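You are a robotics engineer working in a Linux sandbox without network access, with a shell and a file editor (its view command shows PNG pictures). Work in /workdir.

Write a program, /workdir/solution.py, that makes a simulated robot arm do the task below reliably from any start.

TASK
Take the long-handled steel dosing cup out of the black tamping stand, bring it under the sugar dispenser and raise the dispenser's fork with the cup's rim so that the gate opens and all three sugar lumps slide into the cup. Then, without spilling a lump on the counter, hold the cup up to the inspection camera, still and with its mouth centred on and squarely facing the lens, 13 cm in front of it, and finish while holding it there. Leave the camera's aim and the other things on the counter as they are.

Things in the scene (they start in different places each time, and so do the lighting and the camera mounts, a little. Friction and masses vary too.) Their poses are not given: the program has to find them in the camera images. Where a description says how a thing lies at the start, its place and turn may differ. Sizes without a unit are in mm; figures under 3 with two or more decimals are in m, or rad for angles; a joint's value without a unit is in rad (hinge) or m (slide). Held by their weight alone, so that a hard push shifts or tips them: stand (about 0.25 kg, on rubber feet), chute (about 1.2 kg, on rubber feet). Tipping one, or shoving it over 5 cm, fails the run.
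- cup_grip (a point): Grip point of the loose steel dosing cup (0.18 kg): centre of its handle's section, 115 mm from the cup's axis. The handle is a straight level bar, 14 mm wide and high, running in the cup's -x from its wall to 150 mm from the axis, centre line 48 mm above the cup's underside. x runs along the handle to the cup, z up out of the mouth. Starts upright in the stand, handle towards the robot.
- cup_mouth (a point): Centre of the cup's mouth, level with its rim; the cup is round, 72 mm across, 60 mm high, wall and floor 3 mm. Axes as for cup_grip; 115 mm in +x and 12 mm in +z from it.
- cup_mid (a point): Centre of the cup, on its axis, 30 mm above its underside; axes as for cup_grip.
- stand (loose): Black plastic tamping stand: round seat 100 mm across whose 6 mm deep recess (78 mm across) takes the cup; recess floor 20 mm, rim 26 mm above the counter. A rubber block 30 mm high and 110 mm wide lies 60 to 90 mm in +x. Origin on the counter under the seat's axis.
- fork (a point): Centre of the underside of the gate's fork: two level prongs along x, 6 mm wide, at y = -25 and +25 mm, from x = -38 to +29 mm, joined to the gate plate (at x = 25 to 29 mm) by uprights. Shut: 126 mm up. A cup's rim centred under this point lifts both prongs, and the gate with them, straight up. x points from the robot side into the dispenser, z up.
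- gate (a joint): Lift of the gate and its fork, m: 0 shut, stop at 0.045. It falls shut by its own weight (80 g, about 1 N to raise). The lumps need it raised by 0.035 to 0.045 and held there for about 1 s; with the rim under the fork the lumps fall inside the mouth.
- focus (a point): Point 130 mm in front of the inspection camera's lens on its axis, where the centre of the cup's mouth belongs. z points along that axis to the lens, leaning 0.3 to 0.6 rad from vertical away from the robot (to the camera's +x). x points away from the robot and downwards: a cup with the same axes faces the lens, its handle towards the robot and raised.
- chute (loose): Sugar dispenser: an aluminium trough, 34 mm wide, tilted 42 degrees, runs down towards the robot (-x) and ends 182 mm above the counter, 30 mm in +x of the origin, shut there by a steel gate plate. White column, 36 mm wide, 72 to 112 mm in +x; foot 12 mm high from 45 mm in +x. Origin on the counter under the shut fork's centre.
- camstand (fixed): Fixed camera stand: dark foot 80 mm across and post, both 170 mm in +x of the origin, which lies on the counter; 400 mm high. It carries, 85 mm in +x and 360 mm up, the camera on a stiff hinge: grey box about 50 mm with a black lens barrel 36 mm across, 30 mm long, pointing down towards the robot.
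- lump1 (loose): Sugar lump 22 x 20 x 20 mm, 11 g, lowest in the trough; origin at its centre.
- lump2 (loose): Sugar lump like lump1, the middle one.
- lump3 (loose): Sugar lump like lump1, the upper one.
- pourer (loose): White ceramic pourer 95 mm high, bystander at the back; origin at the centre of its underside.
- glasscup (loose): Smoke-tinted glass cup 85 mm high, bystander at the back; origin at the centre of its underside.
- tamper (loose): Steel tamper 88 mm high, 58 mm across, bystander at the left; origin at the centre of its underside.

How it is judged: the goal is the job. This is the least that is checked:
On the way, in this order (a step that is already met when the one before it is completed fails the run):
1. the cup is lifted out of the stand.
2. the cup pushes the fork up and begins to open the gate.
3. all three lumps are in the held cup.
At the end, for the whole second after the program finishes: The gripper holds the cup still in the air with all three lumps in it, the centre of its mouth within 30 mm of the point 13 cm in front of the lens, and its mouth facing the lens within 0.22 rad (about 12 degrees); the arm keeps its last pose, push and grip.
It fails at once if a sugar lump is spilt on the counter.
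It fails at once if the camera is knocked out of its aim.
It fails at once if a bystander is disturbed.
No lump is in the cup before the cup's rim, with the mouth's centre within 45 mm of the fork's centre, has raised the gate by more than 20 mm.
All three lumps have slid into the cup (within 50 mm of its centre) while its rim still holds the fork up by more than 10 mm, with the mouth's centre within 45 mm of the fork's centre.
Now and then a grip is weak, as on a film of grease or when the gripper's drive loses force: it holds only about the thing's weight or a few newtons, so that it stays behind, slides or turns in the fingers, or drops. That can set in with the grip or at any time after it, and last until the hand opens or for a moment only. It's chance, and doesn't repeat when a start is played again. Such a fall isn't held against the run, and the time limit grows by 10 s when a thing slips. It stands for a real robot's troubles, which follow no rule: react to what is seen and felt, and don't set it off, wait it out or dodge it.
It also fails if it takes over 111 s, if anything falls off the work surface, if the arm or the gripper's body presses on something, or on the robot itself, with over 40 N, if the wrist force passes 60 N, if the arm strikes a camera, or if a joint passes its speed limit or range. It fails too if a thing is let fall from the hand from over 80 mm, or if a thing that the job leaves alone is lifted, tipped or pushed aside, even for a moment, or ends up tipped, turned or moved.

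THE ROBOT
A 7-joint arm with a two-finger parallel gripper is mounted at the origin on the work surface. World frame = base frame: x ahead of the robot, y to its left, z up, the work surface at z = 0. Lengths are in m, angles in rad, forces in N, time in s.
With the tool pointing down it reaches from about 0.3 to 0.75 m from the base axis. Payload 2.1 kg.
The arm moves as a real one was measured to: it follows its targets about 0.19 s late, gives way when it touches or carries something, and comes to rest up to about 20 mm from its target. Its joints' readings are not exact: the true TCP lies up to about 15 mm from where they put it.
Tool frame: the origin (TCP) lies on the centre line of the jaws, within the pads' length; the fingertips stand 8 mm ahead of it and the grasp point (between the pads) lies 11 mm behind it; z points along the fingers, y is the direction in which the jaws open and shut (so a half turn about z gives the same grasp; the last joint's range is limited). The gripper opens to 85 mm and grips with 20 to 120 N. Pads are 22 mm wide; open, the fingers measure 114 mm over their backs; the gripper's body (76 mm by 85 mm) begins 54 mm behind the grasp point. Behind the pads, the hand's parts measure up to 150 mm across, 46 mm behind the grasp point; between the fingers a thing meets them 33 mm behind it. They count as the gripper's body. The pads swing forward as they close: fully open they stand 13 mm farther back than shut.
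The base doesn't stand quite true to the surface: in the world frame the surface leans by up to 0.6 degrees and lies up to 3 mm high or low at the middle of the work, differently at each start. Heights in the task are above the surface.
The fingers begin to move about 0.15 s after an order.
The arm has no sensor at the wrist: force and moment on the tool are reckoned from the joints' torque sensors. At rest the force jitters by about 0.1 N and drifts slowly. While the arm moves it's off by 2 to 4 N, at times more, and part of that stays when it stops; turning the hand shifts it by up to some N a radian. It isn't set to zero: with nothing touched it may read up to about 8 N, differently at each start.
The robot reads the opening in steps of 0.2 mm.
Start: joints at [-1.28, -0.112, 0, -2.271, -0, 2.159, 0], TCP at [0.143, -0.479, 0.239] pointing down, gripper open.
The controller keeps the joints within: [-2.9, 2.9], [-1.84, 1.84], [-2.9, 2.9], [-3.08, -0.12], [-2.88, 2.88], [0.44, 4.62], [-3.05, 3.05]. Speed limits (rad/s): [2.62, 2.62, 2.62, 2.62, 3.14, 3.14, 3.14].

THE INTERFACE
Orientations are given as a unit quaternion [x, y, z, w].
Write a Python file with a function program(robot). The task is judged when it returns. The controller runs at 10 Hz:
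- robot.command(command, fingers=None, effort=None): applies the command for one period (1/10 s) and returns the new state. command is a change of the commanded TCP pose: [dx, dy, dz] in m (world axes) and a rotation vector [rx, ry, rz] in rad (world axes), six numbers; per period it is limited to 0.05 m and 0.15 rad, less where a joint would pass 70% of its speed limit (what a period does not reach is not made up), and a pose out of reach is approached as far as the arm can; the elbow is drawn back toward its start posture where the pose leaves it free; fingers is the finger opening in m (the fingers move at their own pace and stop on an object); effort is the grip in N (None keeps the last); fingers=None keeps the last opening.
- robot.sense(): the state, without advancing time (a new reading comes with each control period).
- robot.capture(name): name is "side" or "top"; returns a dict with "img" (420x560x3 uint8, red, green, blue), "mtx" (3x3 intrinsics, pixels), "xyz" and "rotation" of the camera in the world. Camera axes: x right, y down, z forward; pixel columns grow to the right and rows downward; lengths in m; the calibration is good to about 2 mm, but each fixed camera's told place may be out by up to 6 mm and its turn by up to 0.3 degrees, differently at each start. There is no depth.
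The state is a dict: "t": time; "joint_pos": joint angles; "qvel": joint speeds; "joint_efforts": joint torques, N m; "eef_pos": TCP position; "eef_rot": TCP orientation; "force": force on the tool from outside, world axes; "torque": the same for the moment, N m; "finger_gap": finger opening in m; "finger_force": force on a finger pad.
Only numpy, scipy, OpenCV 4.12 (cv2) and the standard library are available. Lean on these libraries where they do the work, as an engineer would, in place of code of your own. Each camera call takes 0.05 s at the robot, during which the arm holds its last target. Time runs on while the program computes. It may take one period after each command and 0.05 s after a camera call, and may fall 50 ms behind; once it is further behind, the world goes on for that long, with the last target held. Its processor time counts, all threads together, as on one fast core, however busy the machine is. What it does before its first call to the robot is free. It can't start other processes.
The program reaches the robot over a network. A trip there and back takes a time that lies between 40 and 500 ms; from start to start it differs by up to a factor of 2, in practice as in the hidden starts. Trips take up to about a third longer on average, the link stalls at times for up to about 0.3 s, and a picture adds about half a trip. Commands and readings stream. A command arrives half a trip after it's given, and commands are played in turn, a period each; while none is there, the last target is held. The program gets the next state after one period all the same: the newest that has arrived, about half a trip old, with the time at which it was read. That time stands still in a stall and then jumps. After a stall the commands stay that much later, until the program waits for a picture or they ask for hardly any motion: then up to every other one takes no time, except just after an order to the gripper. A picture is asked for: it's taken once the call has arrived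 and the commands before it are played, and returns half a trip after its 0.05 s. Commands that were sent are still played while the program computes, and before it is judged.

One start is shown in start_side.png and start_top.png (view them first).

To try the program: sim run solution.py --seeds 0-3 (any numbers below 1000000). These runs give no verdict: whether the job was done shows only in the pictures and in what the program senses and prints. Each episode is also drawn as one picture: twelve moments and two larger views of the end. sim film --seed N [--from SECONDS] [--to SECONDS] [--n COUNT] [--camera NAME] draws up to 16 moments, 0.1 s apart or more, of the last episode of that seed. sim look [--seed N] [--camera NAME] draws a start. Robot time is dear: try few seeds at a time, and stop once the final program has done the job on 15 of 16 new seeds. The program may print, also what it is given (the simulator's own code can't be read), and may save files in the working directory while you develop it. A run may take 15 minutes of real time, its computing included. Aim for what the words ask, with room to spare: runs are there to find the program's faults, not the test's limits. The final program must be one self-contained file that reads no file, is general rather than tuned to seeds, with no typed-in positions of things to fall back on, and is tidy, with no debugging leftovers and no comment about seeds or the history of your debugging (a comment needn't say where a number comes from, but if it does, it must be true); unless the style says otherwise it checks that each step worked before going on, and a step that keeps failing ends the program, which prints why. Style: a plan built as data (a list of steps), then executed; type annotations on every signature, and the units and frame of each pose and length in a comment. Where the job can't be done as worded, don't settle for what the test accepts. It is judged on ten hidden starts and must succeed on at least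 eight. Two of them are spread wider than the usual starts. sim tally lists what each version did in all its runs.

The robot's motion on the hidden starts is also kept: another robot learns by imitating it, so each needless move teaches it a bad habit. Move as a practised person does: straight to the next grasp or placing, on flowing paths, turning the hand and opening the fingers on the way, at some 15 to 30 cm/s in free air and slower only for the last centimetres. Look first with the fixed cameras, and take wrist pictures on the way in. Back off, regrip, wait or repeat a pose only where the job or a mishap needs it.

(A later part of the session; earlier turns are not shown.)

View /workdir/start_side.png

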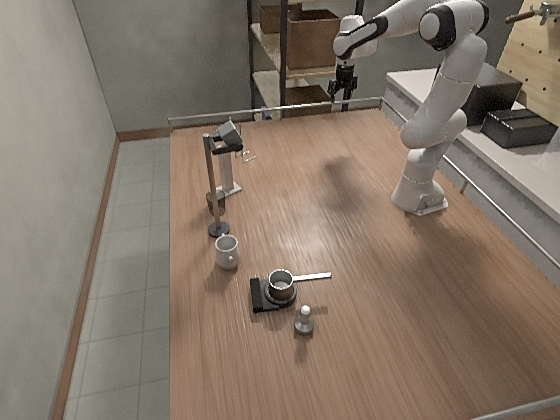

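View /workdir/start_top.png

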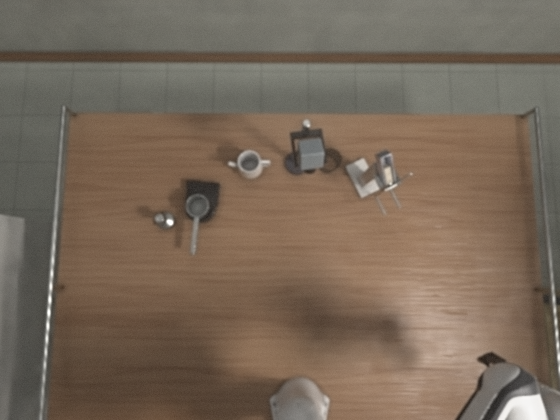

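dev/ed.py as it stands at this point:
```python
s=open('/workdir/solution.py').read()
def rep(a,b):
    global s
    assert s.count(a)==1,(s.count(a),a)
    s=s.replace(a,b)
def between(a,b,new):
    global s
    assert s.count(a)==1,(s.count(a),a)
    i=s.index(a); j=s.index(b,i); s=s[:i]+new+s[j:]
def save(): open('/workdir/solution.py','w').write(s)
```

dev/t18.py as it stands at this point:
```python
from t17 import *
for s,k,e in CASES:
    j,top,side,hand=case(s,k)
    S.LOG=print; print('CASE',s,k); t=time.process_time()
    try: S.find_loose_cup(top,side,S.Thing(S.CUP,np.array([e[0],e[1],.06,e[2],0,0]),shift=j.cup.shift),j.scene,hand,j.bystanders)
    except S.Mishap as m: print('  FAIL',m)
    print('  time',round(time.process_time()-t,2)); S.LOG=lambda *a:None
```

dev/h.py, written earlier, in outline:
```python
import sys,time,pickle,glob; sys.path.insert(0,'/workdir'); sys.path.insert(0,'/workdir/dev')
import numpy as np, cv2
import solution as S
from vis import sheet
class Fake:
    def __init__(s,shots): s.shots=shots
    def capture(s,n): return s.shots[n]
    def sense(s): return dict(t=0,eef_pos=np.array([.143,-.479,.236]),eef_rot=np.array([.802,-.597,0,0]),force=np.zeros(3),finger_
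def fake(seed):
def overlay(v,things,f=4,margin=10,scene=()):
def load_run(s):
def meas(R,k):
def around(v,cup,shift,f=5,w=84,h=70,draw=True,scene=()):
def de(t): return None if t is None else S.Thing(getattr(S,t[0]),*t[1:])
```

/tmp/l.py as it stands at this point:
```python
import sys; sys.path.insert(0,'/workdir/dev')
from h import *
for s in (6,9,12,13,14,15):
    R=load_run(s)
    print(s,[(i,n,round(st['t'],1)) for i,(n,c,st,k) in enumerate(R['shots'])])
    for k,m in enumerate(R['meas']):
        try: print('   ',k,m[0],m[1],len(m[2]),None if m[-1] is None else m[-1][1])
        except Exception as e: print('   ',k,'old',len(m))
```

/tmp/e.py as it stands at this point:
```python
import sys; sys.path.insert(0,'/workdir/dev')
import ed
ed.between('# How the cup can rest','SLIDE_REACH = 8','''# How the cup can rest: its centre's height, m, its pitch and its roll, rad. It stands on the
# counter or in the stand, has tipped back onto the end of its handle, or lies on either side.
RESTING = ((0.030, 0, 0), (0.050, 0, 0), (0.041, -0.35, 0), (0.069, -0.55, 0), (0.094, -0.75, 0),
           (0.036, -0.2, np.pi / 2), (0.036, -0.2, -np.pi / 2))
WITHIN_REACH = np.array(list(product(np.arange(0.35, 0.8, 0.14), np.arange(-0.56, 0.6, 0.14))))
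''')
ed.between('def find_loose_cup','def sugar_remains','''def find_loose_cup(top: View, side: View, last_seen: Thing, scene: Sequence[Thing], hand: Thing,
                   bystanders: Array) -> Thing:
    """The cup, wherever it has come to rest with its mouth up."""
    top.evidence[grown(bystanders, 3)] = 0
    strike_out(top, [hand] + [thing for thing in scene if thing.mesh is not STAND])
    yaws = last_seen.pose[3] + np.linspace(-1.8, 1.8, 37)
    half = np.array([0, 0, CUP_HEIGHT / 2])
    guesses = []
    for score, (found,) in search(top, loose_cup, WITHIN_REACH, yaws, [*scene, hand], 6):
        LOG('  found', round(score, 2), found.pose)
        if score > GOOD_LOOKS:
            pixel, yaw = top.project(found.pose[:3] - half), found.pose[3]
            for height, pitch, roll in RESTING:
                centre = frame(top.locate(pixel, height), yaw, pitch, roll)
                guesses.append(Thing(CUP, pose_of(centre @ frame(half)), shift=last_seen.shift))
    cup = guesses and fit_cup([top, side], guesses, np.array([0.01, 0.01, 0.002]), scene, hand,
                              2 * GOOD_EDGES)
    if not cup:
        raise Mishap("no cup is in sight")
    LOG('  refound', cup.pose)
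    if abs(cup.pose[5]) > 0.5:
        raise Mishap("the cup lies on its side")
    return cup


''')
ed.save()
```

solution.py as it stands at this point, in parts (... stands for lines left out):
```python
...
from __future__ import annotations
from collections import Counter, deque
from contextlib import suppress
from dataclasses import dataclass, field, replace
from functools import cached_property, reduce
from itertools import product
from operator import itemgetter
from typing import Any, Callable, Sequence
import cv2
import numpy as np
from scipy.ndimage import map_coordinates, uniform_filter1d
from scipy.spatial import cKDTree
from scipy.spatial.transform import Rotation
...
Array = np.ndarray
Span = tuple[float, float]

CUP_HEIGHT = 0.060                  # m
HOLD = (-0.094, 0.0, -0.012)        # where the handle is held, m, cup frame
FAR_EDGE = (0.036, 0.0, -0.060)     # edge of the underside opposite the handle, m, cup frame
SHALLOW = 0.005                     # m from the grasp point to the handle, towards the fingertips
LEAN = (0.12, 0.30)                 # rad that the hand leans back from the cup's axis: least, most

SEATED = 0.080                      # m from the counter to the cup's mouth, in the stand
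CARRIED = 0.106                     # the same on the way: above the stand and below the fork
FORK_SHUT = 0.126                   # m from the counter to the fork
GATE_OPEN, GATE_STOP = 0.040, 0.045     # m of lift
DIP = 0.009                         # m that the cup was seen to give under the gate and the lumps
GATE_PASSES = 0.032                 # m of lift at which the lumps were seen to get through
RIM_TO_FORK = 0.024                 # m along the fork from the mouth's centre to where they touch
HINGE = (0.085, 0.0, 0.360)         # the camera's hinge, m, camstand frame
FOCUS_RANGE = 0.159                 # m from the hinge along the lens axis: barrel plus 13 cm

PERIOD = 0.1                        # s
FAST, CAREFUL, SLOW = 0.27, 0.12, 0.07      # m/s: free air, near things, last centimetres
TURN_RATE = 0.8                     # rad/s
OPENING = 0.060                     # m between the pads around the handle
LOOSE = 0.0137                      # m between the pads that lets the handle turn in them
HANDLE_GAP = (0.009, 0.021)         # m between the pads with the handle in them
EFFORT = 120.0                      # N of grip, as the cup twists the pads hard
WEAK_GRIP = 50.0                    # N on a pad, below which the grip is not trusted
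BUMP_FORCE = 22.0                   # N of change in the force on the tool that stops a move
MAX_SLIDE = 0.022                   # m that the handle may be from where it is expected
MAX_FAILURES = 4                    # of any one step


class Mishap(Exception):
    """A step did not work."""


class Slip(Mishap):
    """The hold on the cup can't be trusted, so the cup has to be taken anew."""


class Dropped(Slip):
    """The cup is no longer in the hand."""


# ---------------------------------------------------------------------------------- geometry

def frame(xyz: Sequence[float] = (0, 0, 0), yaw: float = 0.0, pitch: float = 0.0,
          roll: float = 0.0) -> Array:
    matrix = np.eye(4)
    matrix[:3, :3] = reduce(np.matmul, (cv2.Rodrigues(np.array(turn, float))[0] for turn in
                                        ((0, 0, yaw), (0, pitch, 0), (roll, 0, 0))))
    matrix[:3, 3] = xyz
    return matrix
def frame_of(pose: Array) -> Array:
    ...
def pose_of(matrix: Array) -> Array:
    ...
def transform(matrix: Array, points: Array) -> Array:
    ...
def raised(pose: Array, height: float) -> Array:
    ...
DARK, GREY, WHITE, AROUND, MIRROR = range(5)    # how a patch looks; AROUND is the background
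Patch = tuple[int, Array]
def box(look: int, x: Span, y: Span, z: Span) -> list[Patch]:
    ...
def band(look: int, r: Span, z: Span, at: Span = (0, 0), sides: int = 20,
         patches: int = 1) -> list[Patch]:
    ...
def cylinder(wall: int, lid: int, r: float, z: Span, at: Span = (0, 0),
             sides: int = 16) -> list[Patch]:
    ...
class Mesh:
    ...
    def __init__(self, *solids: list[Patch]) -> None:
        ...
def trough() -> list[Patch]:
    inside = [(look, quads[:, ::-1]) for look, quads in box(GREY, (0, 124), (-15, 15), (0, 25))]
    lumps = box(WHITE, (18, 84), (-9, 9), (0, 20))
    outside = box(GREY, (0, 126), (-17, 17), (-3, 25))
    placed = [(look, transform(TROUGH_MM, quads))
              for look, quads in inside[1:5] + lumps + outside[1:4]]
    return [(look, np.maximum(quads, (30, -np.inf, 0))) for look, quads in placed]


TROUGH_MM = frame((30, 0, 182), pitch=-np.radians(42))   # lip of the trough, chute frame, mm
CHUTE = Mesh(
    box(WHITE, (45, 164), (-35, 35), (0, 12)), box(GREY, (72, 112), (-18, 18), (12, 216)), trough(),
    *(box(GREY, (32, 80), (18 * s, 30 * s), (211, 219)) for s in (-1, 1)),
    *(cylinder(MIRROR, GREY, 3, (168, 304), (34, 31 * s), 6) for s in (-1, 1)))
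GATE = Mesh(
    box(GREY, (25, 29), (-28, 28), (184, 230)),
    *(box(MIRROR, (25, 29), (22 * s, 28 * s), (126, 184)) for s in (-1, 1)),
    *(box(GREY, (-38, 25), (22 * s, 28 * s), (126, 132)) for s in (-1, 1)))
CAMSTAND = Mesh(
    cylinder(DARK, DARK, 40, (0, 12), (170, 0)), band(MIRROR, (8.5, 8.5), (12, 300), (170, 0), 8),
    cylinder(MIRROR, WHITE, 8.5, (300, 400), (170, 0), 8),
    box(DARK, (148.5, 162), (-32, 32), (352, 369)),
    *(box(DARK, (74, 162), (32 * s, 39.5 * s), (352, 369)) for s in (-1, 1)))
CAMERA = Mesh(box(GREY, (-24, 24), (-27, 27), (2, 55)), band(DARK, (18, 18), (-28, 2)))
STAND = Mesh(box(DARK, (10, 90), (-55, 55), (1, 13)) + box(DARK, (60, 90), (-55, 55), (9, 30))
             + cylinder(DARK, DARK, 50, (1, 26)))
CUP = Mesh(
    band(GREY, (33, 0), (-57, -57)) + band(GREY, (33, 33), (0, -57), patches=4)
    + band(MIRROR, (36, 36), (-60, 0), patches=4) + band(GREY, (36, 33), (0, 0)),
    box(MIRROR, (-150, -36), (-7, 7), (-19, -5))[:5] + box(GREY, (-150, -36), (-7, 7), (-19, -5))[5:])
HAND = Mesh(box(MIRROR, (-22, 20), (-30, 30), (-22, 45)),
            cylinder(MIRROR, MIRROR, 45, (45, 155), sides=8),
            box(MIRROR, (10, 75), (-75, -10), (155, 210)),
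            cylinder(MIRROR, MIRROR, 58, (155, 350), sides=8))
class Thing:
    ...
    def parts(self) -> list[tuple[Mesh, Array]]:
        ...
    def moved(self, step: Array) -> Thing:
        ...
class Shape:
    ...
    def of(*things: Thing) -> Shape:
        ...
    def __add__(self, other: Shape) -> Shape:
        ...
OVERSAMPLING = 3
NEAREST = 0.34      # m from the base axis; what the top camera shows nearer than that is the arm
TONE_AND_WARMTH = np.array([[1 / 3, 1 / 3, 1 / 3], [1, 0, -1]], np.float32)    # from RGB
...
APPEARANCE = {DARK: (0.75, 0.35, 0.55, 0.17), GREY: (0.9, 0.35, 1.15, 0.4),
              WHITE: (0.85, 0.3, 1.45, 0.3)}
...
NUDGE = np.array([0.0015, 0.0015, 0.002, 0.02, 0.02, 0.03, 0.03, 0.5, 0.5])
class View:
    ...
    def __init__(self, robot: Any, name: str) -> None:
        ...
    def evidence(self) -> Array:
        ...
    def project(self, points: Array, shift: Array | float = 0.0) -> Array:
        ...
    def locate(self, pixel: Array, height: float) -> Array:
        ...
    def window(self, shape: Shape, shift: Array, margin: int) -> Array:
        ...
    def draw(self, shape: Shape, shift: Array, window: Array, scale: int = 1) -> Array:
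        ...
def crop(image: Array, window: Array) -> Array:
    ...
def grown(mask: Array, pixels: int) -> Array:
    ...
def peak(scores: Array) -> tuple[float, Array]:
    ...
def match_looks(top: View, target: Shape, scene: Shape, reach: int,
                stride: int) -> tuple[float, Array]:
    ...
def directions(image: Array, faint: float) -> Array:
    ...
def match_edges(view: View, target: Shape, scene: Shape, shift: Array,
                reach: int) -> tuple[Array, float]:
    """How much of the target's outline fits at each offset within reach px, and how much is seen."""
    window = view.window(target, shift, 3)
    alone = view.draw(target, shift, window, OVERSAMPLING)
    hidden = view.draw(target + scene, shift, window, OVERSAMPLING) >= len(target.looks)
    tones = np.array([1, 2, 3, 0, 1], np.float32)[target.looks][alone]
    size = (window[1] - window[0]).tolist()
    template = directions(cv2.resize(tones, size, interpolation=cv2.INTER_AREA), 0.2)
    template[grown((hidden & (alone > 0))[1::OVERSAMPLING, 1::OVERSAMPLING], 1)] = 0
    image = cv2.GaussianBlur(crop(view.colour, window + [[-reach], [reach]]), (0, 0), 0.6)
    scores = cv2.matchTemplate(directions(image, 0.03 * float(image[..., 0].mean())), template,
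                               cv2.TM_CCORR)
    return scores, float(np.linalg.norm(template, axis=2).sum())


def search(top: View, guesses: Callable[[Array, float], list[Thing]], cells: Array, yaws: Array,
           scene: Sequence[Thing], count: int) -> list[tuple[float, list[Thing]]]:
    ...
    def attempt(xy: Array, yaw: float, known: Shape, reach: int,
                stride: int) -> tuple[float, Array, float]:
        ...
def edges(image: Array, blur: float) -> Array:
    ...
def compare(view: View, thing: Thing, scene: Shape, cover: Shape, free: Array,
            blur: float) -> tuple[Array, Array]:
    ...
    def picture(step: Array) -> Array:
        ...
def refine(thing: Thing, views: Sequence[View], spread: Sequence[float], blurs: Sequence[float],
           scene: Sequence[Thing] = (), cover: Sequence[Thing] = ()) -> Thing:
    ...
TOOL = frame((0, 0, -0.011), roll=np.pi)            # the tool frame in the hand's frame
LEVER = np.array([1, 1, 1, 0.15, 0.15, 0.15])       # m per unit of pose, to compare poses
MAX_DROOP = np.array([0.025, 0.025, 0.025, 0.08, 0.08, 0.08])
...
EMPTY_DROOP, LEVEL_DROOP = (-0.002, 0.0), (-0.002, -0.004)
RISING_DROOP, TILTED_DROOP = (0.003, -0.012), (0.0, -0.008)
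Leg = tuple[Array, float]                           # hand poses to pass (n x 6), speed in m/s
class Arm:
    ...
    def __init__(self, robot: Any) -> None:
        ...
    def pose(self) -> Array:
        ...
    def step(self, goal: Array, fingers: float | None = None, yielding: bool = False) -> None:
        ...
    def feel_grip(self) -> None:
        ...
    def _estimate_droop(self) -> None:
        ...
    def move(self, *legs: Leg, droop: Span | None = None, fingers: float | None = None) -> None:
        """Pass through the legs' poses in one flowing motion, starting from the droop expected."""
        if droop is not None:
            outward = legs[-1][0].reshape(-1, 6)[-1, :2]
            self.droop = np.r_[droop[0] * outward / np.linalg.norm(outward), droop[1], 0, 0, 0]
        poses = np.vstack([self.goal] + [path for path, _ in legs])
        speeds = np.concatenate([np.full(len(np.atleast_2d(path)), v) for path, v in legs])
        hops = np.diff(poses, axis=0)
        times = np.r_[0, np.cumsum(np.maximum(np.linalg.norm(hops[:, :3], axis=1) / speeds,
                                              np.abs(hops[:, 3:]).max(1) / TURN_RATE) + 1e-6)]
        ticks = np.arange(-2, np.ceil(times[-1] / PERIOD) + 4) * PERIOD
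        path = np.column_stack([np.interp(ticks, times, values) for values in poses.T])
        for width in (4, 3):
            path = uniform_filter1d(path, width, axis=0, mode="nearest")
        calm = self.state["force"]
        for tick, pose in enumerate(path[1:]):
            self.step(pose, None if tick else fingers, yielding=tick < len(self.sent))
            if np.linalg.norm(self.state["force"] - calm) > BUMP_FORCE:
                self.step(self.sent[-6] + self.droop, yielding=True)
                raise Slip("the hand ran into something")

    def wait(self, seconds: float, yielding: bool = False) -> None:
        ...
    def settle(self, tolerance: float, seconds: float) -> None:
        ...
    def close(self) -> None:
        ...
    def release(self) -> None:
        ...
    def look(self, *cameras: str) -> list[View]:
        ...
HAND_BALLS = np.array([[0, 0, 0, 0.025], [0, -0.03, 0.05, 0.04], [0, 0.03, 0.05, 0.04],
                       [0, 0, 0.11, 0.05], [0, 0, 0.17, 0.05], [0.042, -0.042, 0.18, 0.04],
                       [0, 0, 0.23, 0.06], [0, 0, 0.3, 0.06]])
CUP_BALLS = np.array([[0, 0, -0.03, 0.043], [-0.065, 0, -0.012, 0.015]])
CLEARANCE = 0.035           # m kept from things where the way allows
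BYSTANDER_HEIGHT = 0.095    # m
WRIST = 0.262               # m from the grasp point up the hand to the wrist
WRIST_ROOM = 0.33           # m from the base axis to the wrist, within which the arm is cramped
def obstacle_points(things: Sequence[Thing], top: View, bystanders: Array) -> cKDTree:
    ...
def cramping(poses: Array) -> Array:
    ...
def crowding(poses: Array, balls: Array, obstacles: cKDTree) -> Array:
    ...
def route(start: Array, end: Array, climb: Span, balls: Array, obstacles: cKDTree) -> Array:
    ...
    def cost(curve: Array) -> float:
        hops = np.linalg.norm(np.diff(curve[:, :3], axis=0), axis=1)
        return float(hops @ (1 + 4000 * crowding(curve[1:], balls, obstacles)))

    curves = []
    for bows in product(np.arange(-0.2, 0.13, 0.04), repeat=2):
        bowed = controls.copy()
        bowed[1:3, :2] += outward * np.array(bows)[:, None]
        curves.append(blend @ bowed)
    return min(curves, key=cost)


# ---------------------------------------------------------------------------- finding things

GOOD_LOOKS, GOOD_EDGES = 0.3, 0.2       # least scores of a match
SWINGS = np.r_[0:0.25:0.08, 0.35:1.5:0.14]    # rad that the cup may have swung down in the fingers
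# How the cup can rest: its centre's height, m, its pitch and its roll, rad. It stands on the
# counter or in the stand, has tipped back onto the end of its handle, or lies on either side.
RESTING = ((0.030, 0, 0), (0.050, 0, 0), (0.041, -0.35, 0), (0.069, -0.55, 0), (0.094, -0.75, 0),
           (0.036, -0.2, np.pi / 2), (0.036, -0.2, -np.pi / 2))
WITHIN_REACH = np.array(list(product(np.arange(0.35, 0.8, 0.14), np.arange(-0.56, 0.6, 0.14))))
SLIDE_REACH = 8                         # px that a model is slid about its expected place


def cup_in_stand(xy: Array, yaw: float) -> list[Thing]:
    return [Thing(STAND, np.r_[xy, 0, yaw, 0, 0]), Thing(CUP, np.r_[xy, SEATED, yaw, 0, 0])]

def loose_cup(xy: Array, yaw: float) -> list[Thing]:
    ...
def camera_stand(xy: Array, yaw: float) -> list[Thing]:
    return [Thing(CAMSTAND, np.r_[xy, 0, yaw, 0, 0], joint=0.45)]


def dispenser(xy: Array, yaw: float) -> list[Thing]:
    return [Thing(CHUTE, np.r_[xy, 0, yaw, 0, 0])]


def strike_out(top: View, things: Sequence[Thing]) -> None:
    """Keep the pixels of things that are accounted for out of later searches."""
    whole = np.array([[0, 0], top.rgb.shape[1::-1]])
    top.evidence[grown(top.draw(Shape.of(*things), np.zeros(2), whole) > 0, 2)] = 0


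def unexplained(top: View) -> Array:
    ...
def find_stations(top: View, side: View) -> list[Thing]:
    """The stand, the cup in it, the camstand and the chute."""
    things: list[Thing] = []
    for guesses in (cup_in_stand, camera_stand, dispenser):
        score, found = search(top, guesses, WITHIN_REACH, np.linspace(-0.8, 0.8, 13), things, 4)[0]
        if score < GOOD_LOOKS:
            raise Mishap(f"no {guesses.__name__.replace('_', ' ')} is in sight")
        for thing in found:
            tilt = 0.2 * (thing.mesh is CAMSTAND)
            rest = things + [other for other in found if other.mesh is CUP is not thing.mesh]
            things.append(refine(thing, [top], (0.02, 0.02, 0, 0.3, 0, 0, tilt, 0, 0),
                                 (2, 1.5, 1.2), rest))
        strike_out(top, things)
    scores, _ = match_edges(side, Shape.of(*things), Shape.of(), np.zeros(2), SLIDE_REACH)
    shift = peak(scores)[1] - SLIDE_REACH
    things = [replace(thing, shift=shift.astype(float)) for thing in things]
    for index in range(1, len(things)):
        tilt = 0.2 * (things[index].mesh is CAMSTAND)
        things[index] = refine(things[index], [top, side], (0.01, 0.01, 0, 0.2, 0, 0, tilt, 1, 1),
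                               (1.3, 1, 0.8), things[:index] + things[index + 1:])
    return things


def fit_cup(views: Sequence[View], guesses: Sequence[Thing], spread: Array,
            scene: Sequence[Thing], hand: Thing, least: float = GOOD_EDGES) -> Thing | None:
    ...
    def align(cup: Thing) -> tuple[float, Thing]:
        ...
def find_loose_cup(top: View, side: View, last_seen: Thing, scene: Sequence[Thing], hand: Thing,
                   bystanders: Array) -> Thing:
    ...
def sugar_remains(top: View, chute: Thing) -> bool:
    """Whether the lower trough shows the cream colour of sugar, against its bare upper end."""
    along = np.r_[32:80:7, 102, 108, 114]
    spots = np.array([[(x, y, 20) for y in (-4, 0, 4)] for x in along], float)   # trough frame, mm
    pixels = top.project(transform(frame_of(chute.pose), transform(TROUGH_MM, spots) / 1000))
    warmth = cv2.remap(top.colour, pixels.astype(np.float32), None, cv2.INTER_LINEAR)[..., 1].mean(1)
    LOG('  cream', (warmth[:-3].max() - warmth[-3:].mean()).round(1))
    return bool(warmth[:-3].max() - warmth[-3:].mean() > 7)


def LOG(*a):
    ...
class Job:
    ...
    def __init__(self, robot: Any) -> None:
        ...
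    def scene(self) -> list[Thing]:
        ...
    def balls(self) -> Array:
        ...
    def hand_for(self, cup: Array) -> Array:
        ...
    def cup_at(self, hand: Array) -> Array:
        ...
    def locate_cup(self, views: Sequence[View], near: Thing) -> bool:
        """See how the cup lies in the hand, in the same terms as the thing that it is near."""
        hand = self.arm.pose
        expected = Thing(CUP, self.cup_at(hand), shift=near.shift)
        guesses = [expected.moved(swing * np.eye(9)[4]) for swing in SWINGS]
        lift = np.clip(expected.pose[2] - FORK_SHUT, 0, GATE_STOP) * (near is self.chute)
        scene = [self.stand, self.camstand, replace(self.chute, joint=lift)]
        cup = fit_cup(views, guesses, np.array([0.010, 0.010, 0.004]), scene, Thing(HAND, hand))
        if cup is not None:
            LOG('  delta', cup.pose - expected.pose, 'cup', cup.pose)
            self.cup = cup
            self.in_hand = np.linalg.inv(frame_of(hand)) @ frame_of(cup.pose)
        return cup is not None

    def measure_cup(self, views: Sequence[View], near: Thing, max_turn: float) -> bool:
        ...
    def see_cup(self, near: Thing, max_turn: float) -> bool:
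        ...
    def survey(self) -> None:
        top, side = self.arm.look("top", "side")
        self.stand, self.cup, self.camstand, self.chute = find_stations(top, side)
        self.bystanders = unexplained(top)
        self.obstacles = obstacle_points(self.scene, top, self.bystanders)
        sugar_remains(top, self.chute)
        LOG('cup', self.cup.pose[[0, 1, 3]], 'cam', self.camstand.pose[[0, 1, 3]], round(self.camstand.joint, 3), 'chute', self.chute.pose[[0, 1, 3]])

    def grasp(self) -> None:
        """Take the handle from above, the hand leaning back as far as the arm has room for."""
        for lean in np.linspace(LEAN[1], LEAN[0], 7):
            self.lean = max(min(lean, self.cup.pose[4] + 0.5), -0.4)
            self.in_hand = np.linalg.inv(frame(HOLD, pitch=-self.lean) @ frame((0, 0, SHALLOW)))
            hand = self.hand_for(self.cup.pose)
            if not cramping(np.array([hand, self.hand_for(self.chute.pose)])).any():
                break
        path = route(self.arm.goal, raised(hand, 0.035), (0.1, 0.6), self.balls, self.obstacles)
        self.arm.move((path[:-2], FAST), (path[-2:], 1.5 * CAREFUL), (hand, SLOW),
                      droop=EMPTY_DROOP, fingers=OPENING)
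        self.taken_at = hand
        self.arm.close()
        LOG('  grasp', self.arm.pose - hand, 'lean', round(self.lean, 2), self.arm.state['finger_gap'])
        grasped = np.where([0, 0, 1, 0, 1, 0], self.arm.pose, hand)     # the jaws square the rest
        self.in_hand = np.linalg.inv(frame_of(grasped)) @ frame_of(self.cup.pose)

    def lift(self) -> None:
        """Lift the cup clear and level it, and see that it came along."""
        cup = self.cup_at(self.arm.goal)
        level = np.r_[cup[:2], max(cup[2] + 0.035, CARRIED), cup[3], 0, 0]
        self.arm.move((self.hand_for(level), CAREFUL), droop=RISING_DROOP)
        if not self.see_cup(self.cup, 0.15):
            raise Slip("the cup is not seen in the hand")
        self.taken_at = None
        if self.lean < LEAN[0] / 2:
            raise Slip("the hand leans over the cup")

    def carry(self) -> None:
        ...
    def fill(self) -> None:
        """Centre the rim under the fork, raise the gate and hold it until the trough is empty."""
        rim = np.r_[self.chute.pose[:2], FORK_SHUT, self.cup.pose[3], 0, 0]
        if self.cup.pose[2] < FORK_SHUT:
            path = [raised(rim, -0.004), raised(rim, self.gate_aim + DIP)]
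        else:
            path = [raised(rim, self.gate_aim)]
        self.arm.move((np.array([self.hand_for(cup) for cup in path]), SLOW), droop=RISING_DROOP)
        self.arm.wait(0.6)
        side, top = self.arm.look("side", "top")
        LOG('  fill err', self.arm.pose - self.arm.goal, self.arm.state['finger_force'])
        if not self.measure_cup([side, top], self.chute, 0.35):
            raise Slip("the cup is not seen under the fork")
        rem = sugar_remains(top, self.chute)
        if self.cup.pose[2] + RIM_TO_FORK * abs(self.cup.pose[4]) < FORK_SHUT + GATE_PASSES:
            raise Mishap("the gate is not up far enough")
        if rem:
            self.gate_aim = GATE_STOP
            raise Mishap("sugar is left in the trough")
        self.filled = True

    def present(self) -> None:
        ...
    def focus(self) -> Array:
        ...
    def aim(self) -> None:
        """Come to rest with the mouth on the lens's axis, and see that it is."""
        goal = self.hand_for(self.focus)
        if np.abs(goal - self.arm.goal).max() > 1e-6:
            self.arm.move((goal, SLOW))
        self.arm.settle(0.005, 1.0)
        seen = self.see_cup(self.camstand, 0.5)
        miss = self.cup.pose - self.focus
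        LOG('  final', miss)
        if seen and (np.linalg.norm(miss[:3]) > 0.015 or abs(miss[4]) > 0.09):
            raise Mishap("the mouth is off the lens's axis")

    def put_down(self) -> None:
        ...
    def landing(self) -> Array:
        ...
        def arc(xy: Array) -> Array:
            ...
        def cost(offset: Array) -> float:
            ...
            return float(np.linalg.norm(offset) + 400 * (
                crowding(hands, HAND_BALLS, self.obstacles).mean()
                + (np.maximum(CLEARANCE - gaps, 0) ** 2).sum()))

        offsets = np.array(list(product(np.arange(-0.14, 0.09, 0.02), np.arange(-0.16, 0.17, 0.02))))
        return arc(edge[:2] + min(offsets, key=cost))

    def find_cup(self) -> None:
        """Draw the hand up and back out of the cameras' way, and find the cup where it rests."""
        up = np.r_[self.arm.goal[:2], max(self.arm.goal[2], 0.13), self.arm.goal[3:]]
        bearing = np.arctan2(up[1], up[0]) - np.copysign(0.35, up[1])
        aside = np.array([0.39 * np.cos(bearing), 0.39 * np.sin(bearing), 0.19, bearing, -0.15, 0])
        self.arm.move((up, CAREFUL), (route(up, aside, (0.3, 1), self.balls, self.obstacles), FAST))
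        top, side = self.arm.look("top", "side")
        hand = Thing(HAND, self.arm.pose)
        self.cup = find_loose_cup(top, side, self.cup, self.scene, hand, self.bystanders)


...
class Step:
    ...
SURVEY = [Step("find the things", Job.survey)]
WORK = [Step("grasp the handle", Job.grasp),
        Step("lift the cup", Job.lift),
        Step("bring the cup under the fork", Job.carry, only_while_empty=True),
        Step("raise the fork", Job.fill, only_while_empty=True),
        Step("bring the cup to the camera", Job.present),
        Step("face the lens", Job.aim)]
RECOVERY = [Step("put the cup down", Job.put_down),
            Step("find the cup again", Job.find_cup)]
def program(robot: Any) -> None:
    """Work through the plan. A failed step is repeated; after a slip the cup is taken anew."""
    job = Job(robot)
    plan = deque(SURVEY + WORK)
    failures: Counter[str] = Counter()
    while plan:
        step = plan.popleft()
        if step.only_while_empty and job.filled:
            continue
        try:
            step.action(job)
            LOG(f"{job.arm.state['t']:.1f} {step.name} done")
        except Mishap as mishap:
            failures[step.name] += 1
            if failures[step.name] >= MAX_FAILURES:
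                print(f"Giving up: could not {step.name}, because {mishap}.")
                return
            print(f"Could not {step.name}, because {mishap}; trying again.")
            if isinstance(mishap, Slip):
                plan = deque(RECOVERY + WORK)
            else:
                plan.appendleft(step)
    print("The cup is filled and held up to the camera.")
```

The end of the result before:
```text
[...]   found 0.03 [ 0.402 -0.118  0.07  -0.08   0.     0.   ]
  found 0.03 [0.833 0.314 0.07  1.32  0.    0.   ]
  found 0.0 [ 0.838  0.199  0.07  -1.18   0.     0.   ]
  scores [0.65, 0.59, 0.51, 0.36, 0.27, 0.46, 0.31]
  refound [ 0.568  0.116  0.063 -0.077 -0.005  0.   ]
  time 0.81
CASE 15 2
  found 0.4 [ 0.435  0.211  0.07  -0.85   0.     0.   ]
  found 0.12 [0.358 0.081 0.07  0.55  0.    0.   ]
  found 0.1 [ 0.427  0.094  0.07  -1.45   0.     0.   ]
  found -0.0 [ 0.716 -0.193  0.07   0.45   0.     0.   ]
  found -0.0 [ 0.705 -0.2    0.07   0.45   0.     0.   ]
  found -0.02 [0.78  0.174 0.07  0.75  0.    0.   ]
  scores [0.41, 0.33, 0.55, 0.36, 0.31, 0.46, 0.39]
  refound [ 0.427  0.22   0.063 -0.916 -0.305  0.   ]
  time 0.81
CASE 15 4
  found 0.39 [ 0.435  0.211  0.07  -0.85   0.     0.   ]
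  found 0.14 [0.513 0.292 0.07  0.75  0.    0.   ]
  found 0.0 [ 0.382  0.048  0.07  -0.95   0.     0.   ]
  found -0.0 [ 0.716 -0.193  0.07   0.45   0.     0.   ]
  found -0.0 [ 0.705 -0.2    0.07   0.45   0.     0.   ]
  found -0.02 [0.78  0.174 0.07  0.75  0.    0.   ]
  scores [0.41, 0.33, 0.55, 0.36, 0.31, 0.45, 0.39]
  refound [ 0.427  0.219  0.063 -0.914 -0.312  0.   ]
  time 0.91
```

```bash
cd /workdir && cat > /tmp/e.py <<'E'
import sys; sys.path.insert(0,'/workdir/dev')
import ed
ed.between('# How the cup can rest','WITHIN_REACH = np','''# How the cup can rest: its centre's height, m, and its yaw from the handle's apparent bearing, its
# pitch and its roll, rad. It stands on the counter or in the stand, has tipped back from there
# onto the end of its handle, or lies on either side.
RESTING = ((0.030, 0, 0, 0), (0.050, 0, 0, 0),
           (0.041, 0, -0.35, 0), (0.069, 0, -0.55, 0), (0.094, 0, -0.75, 0),
           (0.036, -0.15, -0.2, np.pi / 2), (0.036, 0.15, -0.2, -np.pi / 2))
''')
ed.rep('''            for height, pitch, roll in RESTING:
                centre = frame(top.locate(pixel, height), yaw, pitch, roll)
''','''            for height, turn, pitch, roll in RESTING:
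                centre = frame(top.locate(pixel, height), yaw + turn, pitch, roll)
''')
ed.save()
E
python3 /tmp/e.py; cd dev; OMP_NUM_THREADS=1 python3 t18.py | grep -v ' found'
```

```text
CASE 6 1
  scores [0.48, 0.59, 0.39, 0.28, 0.25, 0.31, 0.26]
  refound [ 0.563 -0.259  0.078 -0.221  0.028  0.   ]
  time 0.82
CASE 9 0
  scores [0.45, 0.55, 0.38, 0.28, 0.2, 0.29, 0.27, 0.43, 0.52, 0.36, 0.26, 0.19, 0.24, 0.24, 0.34, 0.41, 0.37, 0.33, 0.24, 0.31, 0.24, -0.02, -0.02, 0.03, 0.06, 0.08, 0.03, 0.02]
  refound [ 0.512 -0.239  0.084  0.217 -0.047  0.   ]
  time 0.86
CASE 9 5
  scores [0.59, 0.48, 0.43, 0.33, 0.27, 0.32, 0.28]
  refound [0.541 0.021 0.056 0.271 0.048 0.   ]
  time 0.79
CASE 12 2
  scores [0.62, 0.52, 0.47, 0.39, 0.34, 0.4, 0.33]
  refound [ 0.548  0.012  0.059 -0.017  0.005  0.   ]
  time 0.74
CASE 13 6
  scores [0.65, 0.59, 0.51, 0.36, 0.27, 0.43, 0.36]
  refound [ 0.568  0.116  0.063 -0.077 -0.005  0.   ]
  time 0.73
CASE 15 2
  scores [0.41, 0.33, 0.55, 0.36, 0.31, 0.57, 0.42]
  refound [ 0.405  0.201  0.031 -1.016 -0.196  1.571]
  FAIL the cup lies on its side
  time 0.81
CASE 15 4
  scores [0.41, 0.33, 0.55, 0.36, 0.31, 0.57, 0.42]
  refound [ 0.405  0.201  0.031 -1.021 -0.191  1.571]
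  FAIL the cup lies on its side
  time 0.77
```

```bash
cd /workdir/dev && cat > /tmp/l.py <<'E'
import sys; sys.path.insert(0,'/workdir/dev')
from h import *
R=load_run(14)
for c,f,e,st,g,d in R['log']:
    if st['t']>15.5: print(round(st['t'],1),f,'goal',g[:3],'pos',st['eef_pos'],'F',st['force'].round(1),round(st['finger_gap'],4),round(st['finger_force']))
for s in (4,5,6,7,8,10,11):
    R=load_run(s); F=np.array([l[3]['force'] for l in R['log']]); print(s,np.linalg.norm(F-F[0],axis=1).max().round(1), np.ptp(F,axis=0).round(1))
E
OMP_NUM_THREADS=1 python3 /tmp/l.py
```

```text
16.0 None goal [ 0.451 -0.317  0.117] pos [ 0.472 -0.318  0.145] F [ 1.2  6.1 24.1] 0.0141 28
16.1 None goal [ 0.45  -0.317  0.116] pos [ 0.472 -0.318  0.145] F [ 1.1  6.2 24.3] 0.0141 28
16.2 None goal [ 0.448 -0.317  0.115] pos [ 0.472 -0.318  0.145] F [ 1.2  6.1 24.2] 0.0141 28
16.3 None goal [ 0.443 -0.317  0.111] pos [ 0.472 -0.318  0.145] F [ 1.1  6.1 24.2] 0.0141 28
16.4 None goal [ 0.438 -0.317  0.106] pos [ 0.472 -0.318  0.145] F [ 1.2  5.8 22. ] 0.0141 28
16.5 None goal [ 0.434 -0.317  0.1  ] pos [ 0.472 -0.318  0.145] F [ 0.8  5.9 22.4] 0.0141 28
16.6 None goal [ 0.432 -0.317  0.094] pos [ 0.471 -0.318  0.145] F [ 1.3  7.2 25.1] 0.0141 30
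16.7 None goal [ 0.431 -0.317  0.087] pos [ 0.471 -0.319  0.144] F [ 2.7  8.6 27.8] 0.0141 32
16.8 None goal [ 0.431 -0.317  0.08 ] pos [ 0.469 -0.319  0.144] F [ 2.2  7.8 30.1] 0.0141 29
16.9 None goal [ 0.431 -0.317  0.074] pos [ 0.468 -0.319  0.144] F [ 4.3  6.9 32.2] 0.0141 30
17.0 None goal [ 0.431 -0.317  0.069] pos [ 0.468 -0.319  0.144] F [ 4.   6.8 34.6] 0.0141 28
17.1 None goal [ 0.431 -0.317  0.066] pos [ 0.468 -0.319  0.144] F [ 3.4  7.7 36.4] 0.0141 28
17.2 None goal [ 0.431 -0.317  0.065] pos [ 0.469 -0.32   0.144] F [ 2.   8.3 40.2] 0.0141 31
17.3 0.0137 goal [ 0.431 -0.317  0.064] pos [ 0.469 -0.32   0.144] F [ 0.3  9.7 42.8] 0.0141 34
17.4 None goal [ 0.431 -0.317  0.064] pos [ 0.47  -0.321  0.144] F [ 0.5 10.  49.4] 0.0141 38
17.5 None goal [ 0.43  -0.317  0.062] pos [ 0.47  -0.321  0.144] F [-0.2 10.8 53.9] 0.0141 40
17.6 None goal [ 0.429 -0.317  0.06 ] pos [ 0.471 -0.321  0.144] F [-0.3 11.3 56.1] 0.0141 42
17.7 None goal [ 0.428 -0.317  0.057] pos [ 0.471 -0.321  0.144] F [-0.7 10.2 48.6] 0.0141 39
17.8 None goal [ 0.426 -0.317  0.054] pos [ 0.472 -0.321  0.144] F [-1.5 10.2 48.9] 0.0141 41
17.9 None goal [ 0.426 -0.317  0.052] pos [ 0.472 -0.322  0.144] F [-1.9 10.6 50.4] 0.0141 42
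18.0 0.06 goal [ 0.425 -0.317  0.052] pos [ 0.472 -0.322  0.144] F [-2.3 11.  52.7] 0.0141 43
18.1 None goal [ 0.425 -0.317  0.052] pos [ 0.472 -0.322  0.144] F [-1.7 10.6 54. ] 0.0141 44
18.2 None goal [ 0.425 -0.317  0.052] pos [ 0.472 -0.322  0.144] F [-1.9 10.7 54.9] 0.0141 44
18.3 None goal [ 0.425 -0.317  0.052] pos [ 0.471 -0.323  0.144] F [-2.1 10.9 55.6] 0.0141 45
4 6.4 [5.7 4.4 7.9]
5 5.6 [3.5 4.8 6.8]
6 8.3 [6.4 3.9 7.1]
7 5.4 [4.6 3.9 6.7]
8 7.7 [ 7.8  5.8 10. ]
10 5.6 [3.6 4.6 5.4]
11 4.5 [4.9 4.4 5.8]
```

```bash
cd /workdir && cp solution.py dev/sol_before_tidy.py && cat > /tmp/e.py <<'E'
import sys,re; sys.path.insert(0,'/workdir/dev')
import ed
# constants
ed.between('SEATED = 0.080','class Mishap','''SEATED = 0.080                      # m from the counter to the cup's mouth, in the stand
CARRIED = 0.106                     # the same on the way: above the stand and below the fork
FORK_SHUT = 0.126                   # m from the counter to the fork
GATE_OPEN, GATE_STOP = 0.040, 0.045     # m of lift
GATE_LEAST = 0.032                  # m of lift, as measured, below which the gate counts as low
DIP = 0.009                         # m that the cup gives under the gate and the lumps
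RIM_TO_FORK = 0.024                 # m along the fork from the mouth's centre to where they touch
HINGE = (0.085, 0.0, 0.360)         # the camera's hinge, m, camstand frame
FOCUS_RANGE = 0.159                 # m from the hinge along the lens axis: barrel plus 13 cm
MAX_MISS, MAX_SKEW = 0.015, 0.09    # m and rad that the mouth may be seen off the focus

PERIOD = 0.1                        # s
FAST, CAREFUL, SLOW = 0.27, 0.12, 0.07      # m/s: free air, near things, last centimetres
TURN_RATE = 0.8                     # rad/s
HOVER = 0.035                       # m that the hand goes straight down to the handle, and up
OPENING = 0.060                     # m between the pads around the handle
LOOSE = 0.0137                      # m between the pads that lets the handle turn in them
HANDLE_GAP = (0.009, 0.021)         # m between the pads with the handle in them: least, most
EFFORT = 120.0                      # N of grip, as the cup twists the pads hard
WEAK_GRIP = 50.0                    # N on a pad, below which the grip is not trusted
BUMP_FORCE = 20.0                   # N of change in the force on the tool that stops a move
MAX_SLIDE = 0.022                   # m that the handle may be from where it is expected
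MAX_FAILURES = 4                    # of any one step


''')
ed.rep('''    """The cup is no longer in the hand."""
''','''    """The cup is no longer in the hand."""


class Bump(Slip):
    """The hand or the cup ran into something, and the arm has backed off."""
''')
ed.rep('''    box(MIRROR, (-150, -36), (-7, 7), (-19, -5))[:5] + box(GREY, (-150, -36), (-7, 7), (-19, -5))[5:])
''','''    box(MIRROR, *HANDLE_MM)[:5] + box(GREY, *HANDLE_MM)[5:])
''')
ed.rep('''CHUTE = Mesh(
''','''HANDLE_MM = (-150, -36), (-7, 7), (-19, -5)              # extent of the handle, cup frame, mm
CHUTE = Mesh(
''')
ed.rep('''    """How much of the target's outline fits at each offset within reach px, and how much is seen."""''',
 '''    """How much of the target's outline fits at each offset within reach px, and how much shows."""''')
# arm
ed.rep('''                self.step(self.sent[-6] + self.droop, yielding=True)
                raise Slip("the hand ran into something")
''','''                self._back_off()
                raise Bump("the hand ran into something")

    def _back_off(self) -> None:
        """Take back the recent commands, since the arm is still catching up with them."""
        earlier = self.sent[0] + self.droop
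        hops = 1 + int(np.linalg.norm((earlier - self.goal) * LEVER) / (FAST * PERIOD))
        for pose in np.linspace(self.goal, earlier, hops + 1)[1:]:
            self.step(pose, yielding=True)
''')
ed.rep('''SWINGS = np.r_[0:0.25:0.08, 0.35:1.5:0.14]    # rad that the cup may have swung down in the fingers''',
'''SWINGS = np.r_[0:0.25:0.08, 0.35:1.7:0.14]  # rad that the cup may have swung down in the fingers''')
ed.rep('''WITHIN_REACH = np.array(list''','''# Centres of the cells of the counter that are searched, x and y, m
WITHIN_REACH = np.array(list''')
ed.rep('''        for thing in found:
            tilt = 0.2 * (thing.mesh is CAMSTAND)
            rest = things + [other for other in found if other.mesh is CUP is not thing.mesh]
            things.append(refine(thing, [top], (0.02, 0.02, 0, 0.3, 0, 0, tilt, 0, 0),
                                 (2, 1.5, 1.2), rest))
''','''        for index, thing in enumerate(found):
            tilt = 0.2 * (thing.mesh is CAMSTAND)
            things.append(refine(thing, [top], (0.02, 0.02, 0, 0.3, 0, 0, tilt, 0, 0),
                                 (2, 1.5, 1.2), things + found[index + 1:]))
''')
ed.rep('''    warmth = cv2.remap(top.colour, pixels.astype(np.float32), None, cv2.INTER_LINEAR)[..., 1].mean(1)
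''','''    warmth = cv2.remap(top.colour[..., 1], pixels.astype(np.float32), None, cv2.INTER_LINEAR).mean(1)
''')
ed.rep('''        sugar_remains(top, self.chute)
        LOG('cup\'''','''        LOG('cup\'''')
ed.rep('''        rem = sugar_remains(top, self.chute)
''','')
ed.rep('''FORK_SHUT + GATE_PASSES:''','''FORK_SHUT + GATE_LEAST:''')
ed.rep('''        if rem:
''','''        if sugar_remains(top, self.chute):
''')
ed.rep('raised(hand, 0.035)','raised(hand, HOVER)')
ed.rep('max(cup[2] + 0.035, CARRIED)','max(cup[2] + HOVER, CARRIED)')
ed.between('''        seen = self.see_cup(self.camstand, 0.5)''','''    def find_cup''','''        if not self.see_cup(self.camstand, 0.5):
            raise Mishap("the cup is not seen in front of the lens")
        miss = self.cup.pose - self.focus
        LOG('  final', miss)
        if np.linalg.norm(miss[:3]) > MAX_MISS or abs(miss[4]) > MAX_SKEW:
            raise Mishap("the mouth is off the lens's axis")

    def put_down(self) -> None:
        """Stand the cup where it was taken or on a free spot, rolling it upright, and let go."""
        self.arm.firm = False
        with suppress(Dropped, Bump):
            if self.arm.holding and self.taken_at is not None:
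                self.arm.move((self.taken_at, SLOW), droop=EMPTY_DROOP, fingers=LOOSE)
            elif self.arm.holding:
                self.arm.wait(0.3)
                if not self.locate_cup(self.arm.look("side", "top"), self.cup):
                    self.assume_hanging()
                arc = self.landing()
                above = raised(arc[0], np.clip(self.arm.goal[2] - arc[0, 2], 0, HOVER))
                with suppress(Bump):
                    self.arm.move((above, CAREFUL), (arc[0], SLOW), droop=LEVEL_DROOP)
                self.arm.move((arc, SLOW), droop=EMPTY_DROOP, fingers=LOOSE)
        self.arm.release()
        self.taken_at = None

    def assume_hanging(self) -> None:
        """Allow for a cup that can't be seen to hang straight down from the fingers."""
        cup = Thing(CUP, self.cup_at(self.arm.goal))
        hanging = swung(cup, np.pi / 2 - 0.1 - cup.pose[4])
        self.in_hand = np.linalg.inv(frame_of(self.arm.goal)) @ frame_of(hanging.pose)

    def landing(self) -> Array:
        """Hand poses that roll the cup upright about its lowest edge, on a free spot nearby."""
        hand = np.r_[self.arm.goal[:4], -self.lean, 0]
        cup = frame_of(hand) @ self.in_hand
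        swing = max(np.arctan2(-cup[2, 0], cup[2, 2]), 0)
        edge = transform(cup, np.array(FAR_EDGE))[:2]
        lever = transform(np.linalg.inv(self.in_hand), np.zeros(3)) - FAR_EDGE  # cup frame

        def arc(xy: Array) -> Array:
            return np.array([np.r_[transform(frame((*xy, 0), hand[3], pitch), lever), hand[3:]]
                             for pitch in np.linspace(swing, 0, 8)])

        def cost(xy: Array) -> float:
            standing = transform(frame((*xy, 0), hand[3]), CUP_BALLS[:, :3] - FAR_EDGE)
            gaps = self.obstacles.query(standing)[0] - CUP_BALLS[:, 3]
            return float(np.linalg.norm(xy - edge) + 400 * (
                crowding(arc(xy), HAND_BALLS, self.obstacles).mean()
                + (np.maximum(CLEARANCE - gaps, 0) ** 2).sum()))

        offsets = product(np.arange(-0.14, 0.09, 0.02), np.arange(-0.16, 0.17, 0.02))
        return arc(min(edge + list(offsets), key=cost))

''')
ed.rep('''        guesses = [expected.moved(swing * np.eye(9)[4]) for swing in SWINGS]
''','''        guesses = [swung(expected, angle) for angle in SWINGS]
''')
ed.rep('''def strike_out(''','''def swung(cup: Thing, angle: float) -> Thing:
    """The cup turned down about its hold by an angle, rad."""
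    return cup.moved(np.r_[0, 0, 0, 0, angle, 0, 0, 0, 0])


def strike_out(''')
ed.rep('''    print("The cup is filled and held up to the camera.")''','''    print("The sugar has left the trough and the cup is held up to the camera.")''')
ed.save()
E
python3 /tmp/e.py; grep -n "LOG" solution.py; awk 'length>100{print FILENAME": "FNR}' solution.py
```

```text
744:    LOG('  scores', np.round(merits, 2).tolist())
760:        LOG('  found', round(score, 2), found.pose)
770:    LOG('  refound', cup.pose)
782:    LOG('  cream', (warmth[:-3].max() - warmth[-3:].mean()).round(1))
786:def LOG(*a):
836:            LOG('  delta', cup.pose - expected.pose, 'cup', cup.pose)
861:        LOG('cup', self.cup.pose[[0, 1, 3]], 'cam', self.camstand.pose[[0, 1, 3]], round(self.camstand.joint, 3), 'chute', self.chute.pose[[0, 1, 3]])
876:        LOG('  grasp', self.arm.pose - hand, 'lean', round(self.lean, 2), self.arm.state['finger_gap'])
912:        LOG('  fill err', self.arm.pose - self.arm.goal, self.arm.state['finger_force'])
943:        LOG('  final', miss)
1036:            LOG(f"{job.arm.state['t']:.1f} {step.name} done")
solution.py: 781
solution.py: 861
solution.py: 876
```

```bash
cd /workdir && cat > /tmp/e.py <<'E'
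import sys,re; sys.path.insert(0,'/workdir/dev')
import ed
ed.rep('''def LOG(*a):
    print(*a)


''','')
ed.s=''.join(l for l in ed.s.splitlines(True) if 'LOG(' not in l)
ed.rep('''    warmth = cv2.remap(top.colour[..., 1], pixels.astype(np.float32), None, cv2.INTER_LINEAR).mean(1)
''','''    warmth = map_coordinates(top.colour[..., 1], pixels.T[::-1], order=1).mean(0)
''')
ed.rep('''    print("The sugar has left the trough and the cup is held up to the camera.")''',
'''    miss = np.linalg.norm((job.cup.pose - job.focus)[:3])
    print(f"Done: the trough is empty and the mouth is seen {1000 * miss:.0f} mm from the focus.")''')
ed.save()
t=open('/workdir/dev/tail.py').read()
t+='''
def _logged(step):
    def act(job):
        try: step.action(job)
        finally:
            n=step.action.__name__; x=''
            if n=='survey': x=f"cup {job.cup.pose[[0,1,3]]} cam {job.camstand.pose[[0,1,3]]} {job.camstand.joint:.2f} chute {job.chute.pose[[0,1,3]]}"
            elif n=='grasp': x=f"lean {job.lean:.2f} gap {job.arm.state['finger_gap']:.4f}"
            elif n=='aim': x=f"miss {job.cup.pose-job.focus}"
            elif n!='present': x=f"cup {job.cup.pose} turn {pose_of(job.in_hand)[4]-job.lean:.2f}"
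            print(f"{job.arm.state['t']:.1f} {n} {x}")
    act.__name__=step.action.__name__
    return Step(step.name,act,step.only_while_empty)
for _l in (SURVEY,WORK,RECOVERY): _l[:]=map(_logged,_l)
'''
open('/workdir/dev/tail.py','w').write(t)
E
python3 /tmp/e.py; cat > dev/t19.py <<'E'
from h import *
for s in range(24):
    r=fake(s); t=time.process_time(); j=S.Job(r); j.survey(); t=time.process_time()-t
    print(s,j.cup.pose[[0,1,3]],j.camstand.pose[[0,1,3]],round(j.camstand.joint,2),j.chute.pose[[0,1,3]],S.sugar_remains(S.View(r,'top'),j.chute),round(t,2))
E
cd dev; OMP_NUM_THREADS=1 python3 t19.py; python3 -c "
import cv2,glob
f=sorted(glob.glob('/workdir/looks/top_*.png')); print(len(f),cv2.imread(f[0]).shape)"; ls /workdir/looks | head -3; cat kin.py | head -40
```

```text
0 [ 0.551 -0.243 -0.101] [ 0.562  0.315 -0.194] 0.52 [ 0.561 -0.001  0.306] True 1.12
1 [ 0.613 -0.047  0.073] [0.631 0.282 0.013] 0.67 [ 0.617 -0.26   0.075] True 1.2
2 [ 0.486  0.337 -0.024] [ 0.484 -0.246 -0.131] 0.3 [ 0.61  -0.041 -0.537] True 1.12
3 [ 0.573 -0.092 -0.048] [0.571 0.196 0.004] 0.46 [ 0.638 -0.263 -0.139] True 1.08
4 [ 0.615  0.267 -0.019] [ 0.607 -0.329 -0.013] 0.44 [ 0.6   -0.028  0.241] True 1.01
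5 [ 0.571 -0.33  -0.154] [ 0.574 -0.072 -0.107] 0.26 [ 0.625  0.247 -0.139] True 1.02
6 [ 0.563 -0.258 -0.175] [0.588 0.073 0.141] 0.52 [ 0.602  0.27  -0.051] True 1.14
7 [ 0.538 -0.292  0.067] [ 0.521  0.329 -0.077] 0.44 [ 0.487  0.005 -0.05 ] True 1.13
8 [0.583 0.271 0.046] [ 0.627 -0.068 -0.081] 0.47 [ 0.58  -0.303  0.133] True 1.05
9 [ 0.511 -0.246  0.221] [ 0.581  0.345 -0.186] 0.44 [0.646 0.049 0.255] True 1.15
10 [ 0.621 -0.298 -0.309] [ 0.667  0.25  -0.058] 0.56 [ 0.63  -0.02  -0.061] True 1.07
11 [ 0.456  0.216 -0.173] [ 0.458 -0.055  0.007] 0.39 [ 0.637 -0.227 -0.45 ] True 1.1
12 [ 0.539 -0.177 -0.167] [0.487 0.427 0.012] 0.34 [0.582 0.022 0.002] True 1.22
13 [ 0.621 -0.321 -0.121] [0.618 0.27  0.125] 0.31 [ 0.577 -0.074 -0.454] True 1.26
14 [ 0.555 -0.094  0.243] [ 0.567  0.197 -0.177] 0.55 [ 0.563 -0.301  0.12 ] True 1.18
15 [ 0.511  0.386 -0.272] [0.501 0.044 0.132] 0.52 [ 0.588 -0.209  0.384] True 1.09
16 [ 0.54  -0.392  0.002] [0.584 0.191 0.071] 0.47 [ 0.57   0.022 -0.08 ] True 1.14
17 [ 0.552  0.247 -0.05 ] [ 0.502 -0.043  0.054] 0.53 [ 0.634 -0.276  0.105] True 1.19
18 [ 0.495  0.201 -0.117] [ 0.536 -0.106  0.085] 0.5 [ 0.523 -0.376  0.043] True 1.13
19 [ 0.601  0.018 -0.242] [ 0.607  0.33  -0.022] 0.42 [ 0.615 -0.205 -0.27 ] True 1.1
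20 [0.544 0.182 0.137] [ 0.555 -0.138 -0.095] 0.29 [ 0.581 -0.269 -0.148] True 1.11
21 [ 0.536 -0.249 -0.309] [0.511 0.07  0.069] 0.37 [ 0.533  0.245 -0.305] True 1.18
22 [ 0.57  -0.365  0.048] [ 0.604 -0.039 -0.178] 0.46 [0.581 0.298 0.262] True 1.07
23 [ 0.616  0.266 -0.179] [ 0.615 -0.345 -0.062] 0.5 [0.64  0.007 0.133] True 1.12
59 (420, 560, 3)
top_101.png
top_102.png
top_103.png
import numpy as np
from scipy.spatial.transform import Rotation as Rot
DH=[(0,.333,0),(0,0,-np.pi/2),(0,.316,np.pi/2),(.0825,0,np.pi/2),(-.0825,.384,-np.pi/2),(0,0,np.pi/2),(.088,0,np.pi/2)]
Q0=np.array([-1.28,-.112,0,-2.271,0,2.159,0])
def frames(q,tool=.107+.155):
    T=np.eye(4); out=[]
    for (a,d,al),t in zip(DH,q):
        ca,sa,c,s=np.cos(al),np.sin(al),np.cos(t),np.sin(t)
        T=T@np.array([[c,-s,0,a],[s*ca,c*ca,-sa,-sa*d],[s*sa,c*sa,ca,ca*d],[0,0,0,1]]); out.append(T)
    E=np.eye(4);E[2,3]=tool; out.append(T@E); return out
def jac(q):
    F=frames(q); p=F[-1][:3,3]
    return np.array([np.r_[np.cross(f[:3,2],p-f[:3,3]),f[:3,2]] for f in F[:7]]).T
def ik(T,q=Q0,n=200):
    q=q.copy()
    for i in range(n):
        F=frames(q)[-1]; e=np.r_[T[:3,3]-F[:3,3],Rot.from_matrix(T[:3,:3]@F[:3,:3].T).as_rotvec()]
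        J=jac(q); Ji=np.linalg.pinv(J); d=Ji@e+.05*(np.eye(7)-Ji@J)@(Q0-q)*(i<n-5); q+=d*min(1,.1/abs(d).max())
    return q
if __name__=='__main__':
    np.set_printoptions(precision=3,suppress=True)
    print(frames(Q0)[-1])
    for tilt in (0,.35,.5,.65):
        for (x,y,z,yaw,p) in ((.30,0,.068,0,0),(.335,.2,.068,-.3,0),(.36,-.1,.068,.4,0),(.36,0,.1,-.6,0),(.52,.3,.15,-.5,0),(.52,-.4,.28,.2,.6),(.36,0,.26,0,.3)):
            T=np.eye(4); T[:3,3]=x,y,z; T[:3,:3]=(Rot.from_euler('ZYX',[yaw,p-tilt,np.pi])).as_matrix()
            q=ik(T); print(tilt,(x,y,z,yaw,p),q,frames(q)[5][:3,3])
```

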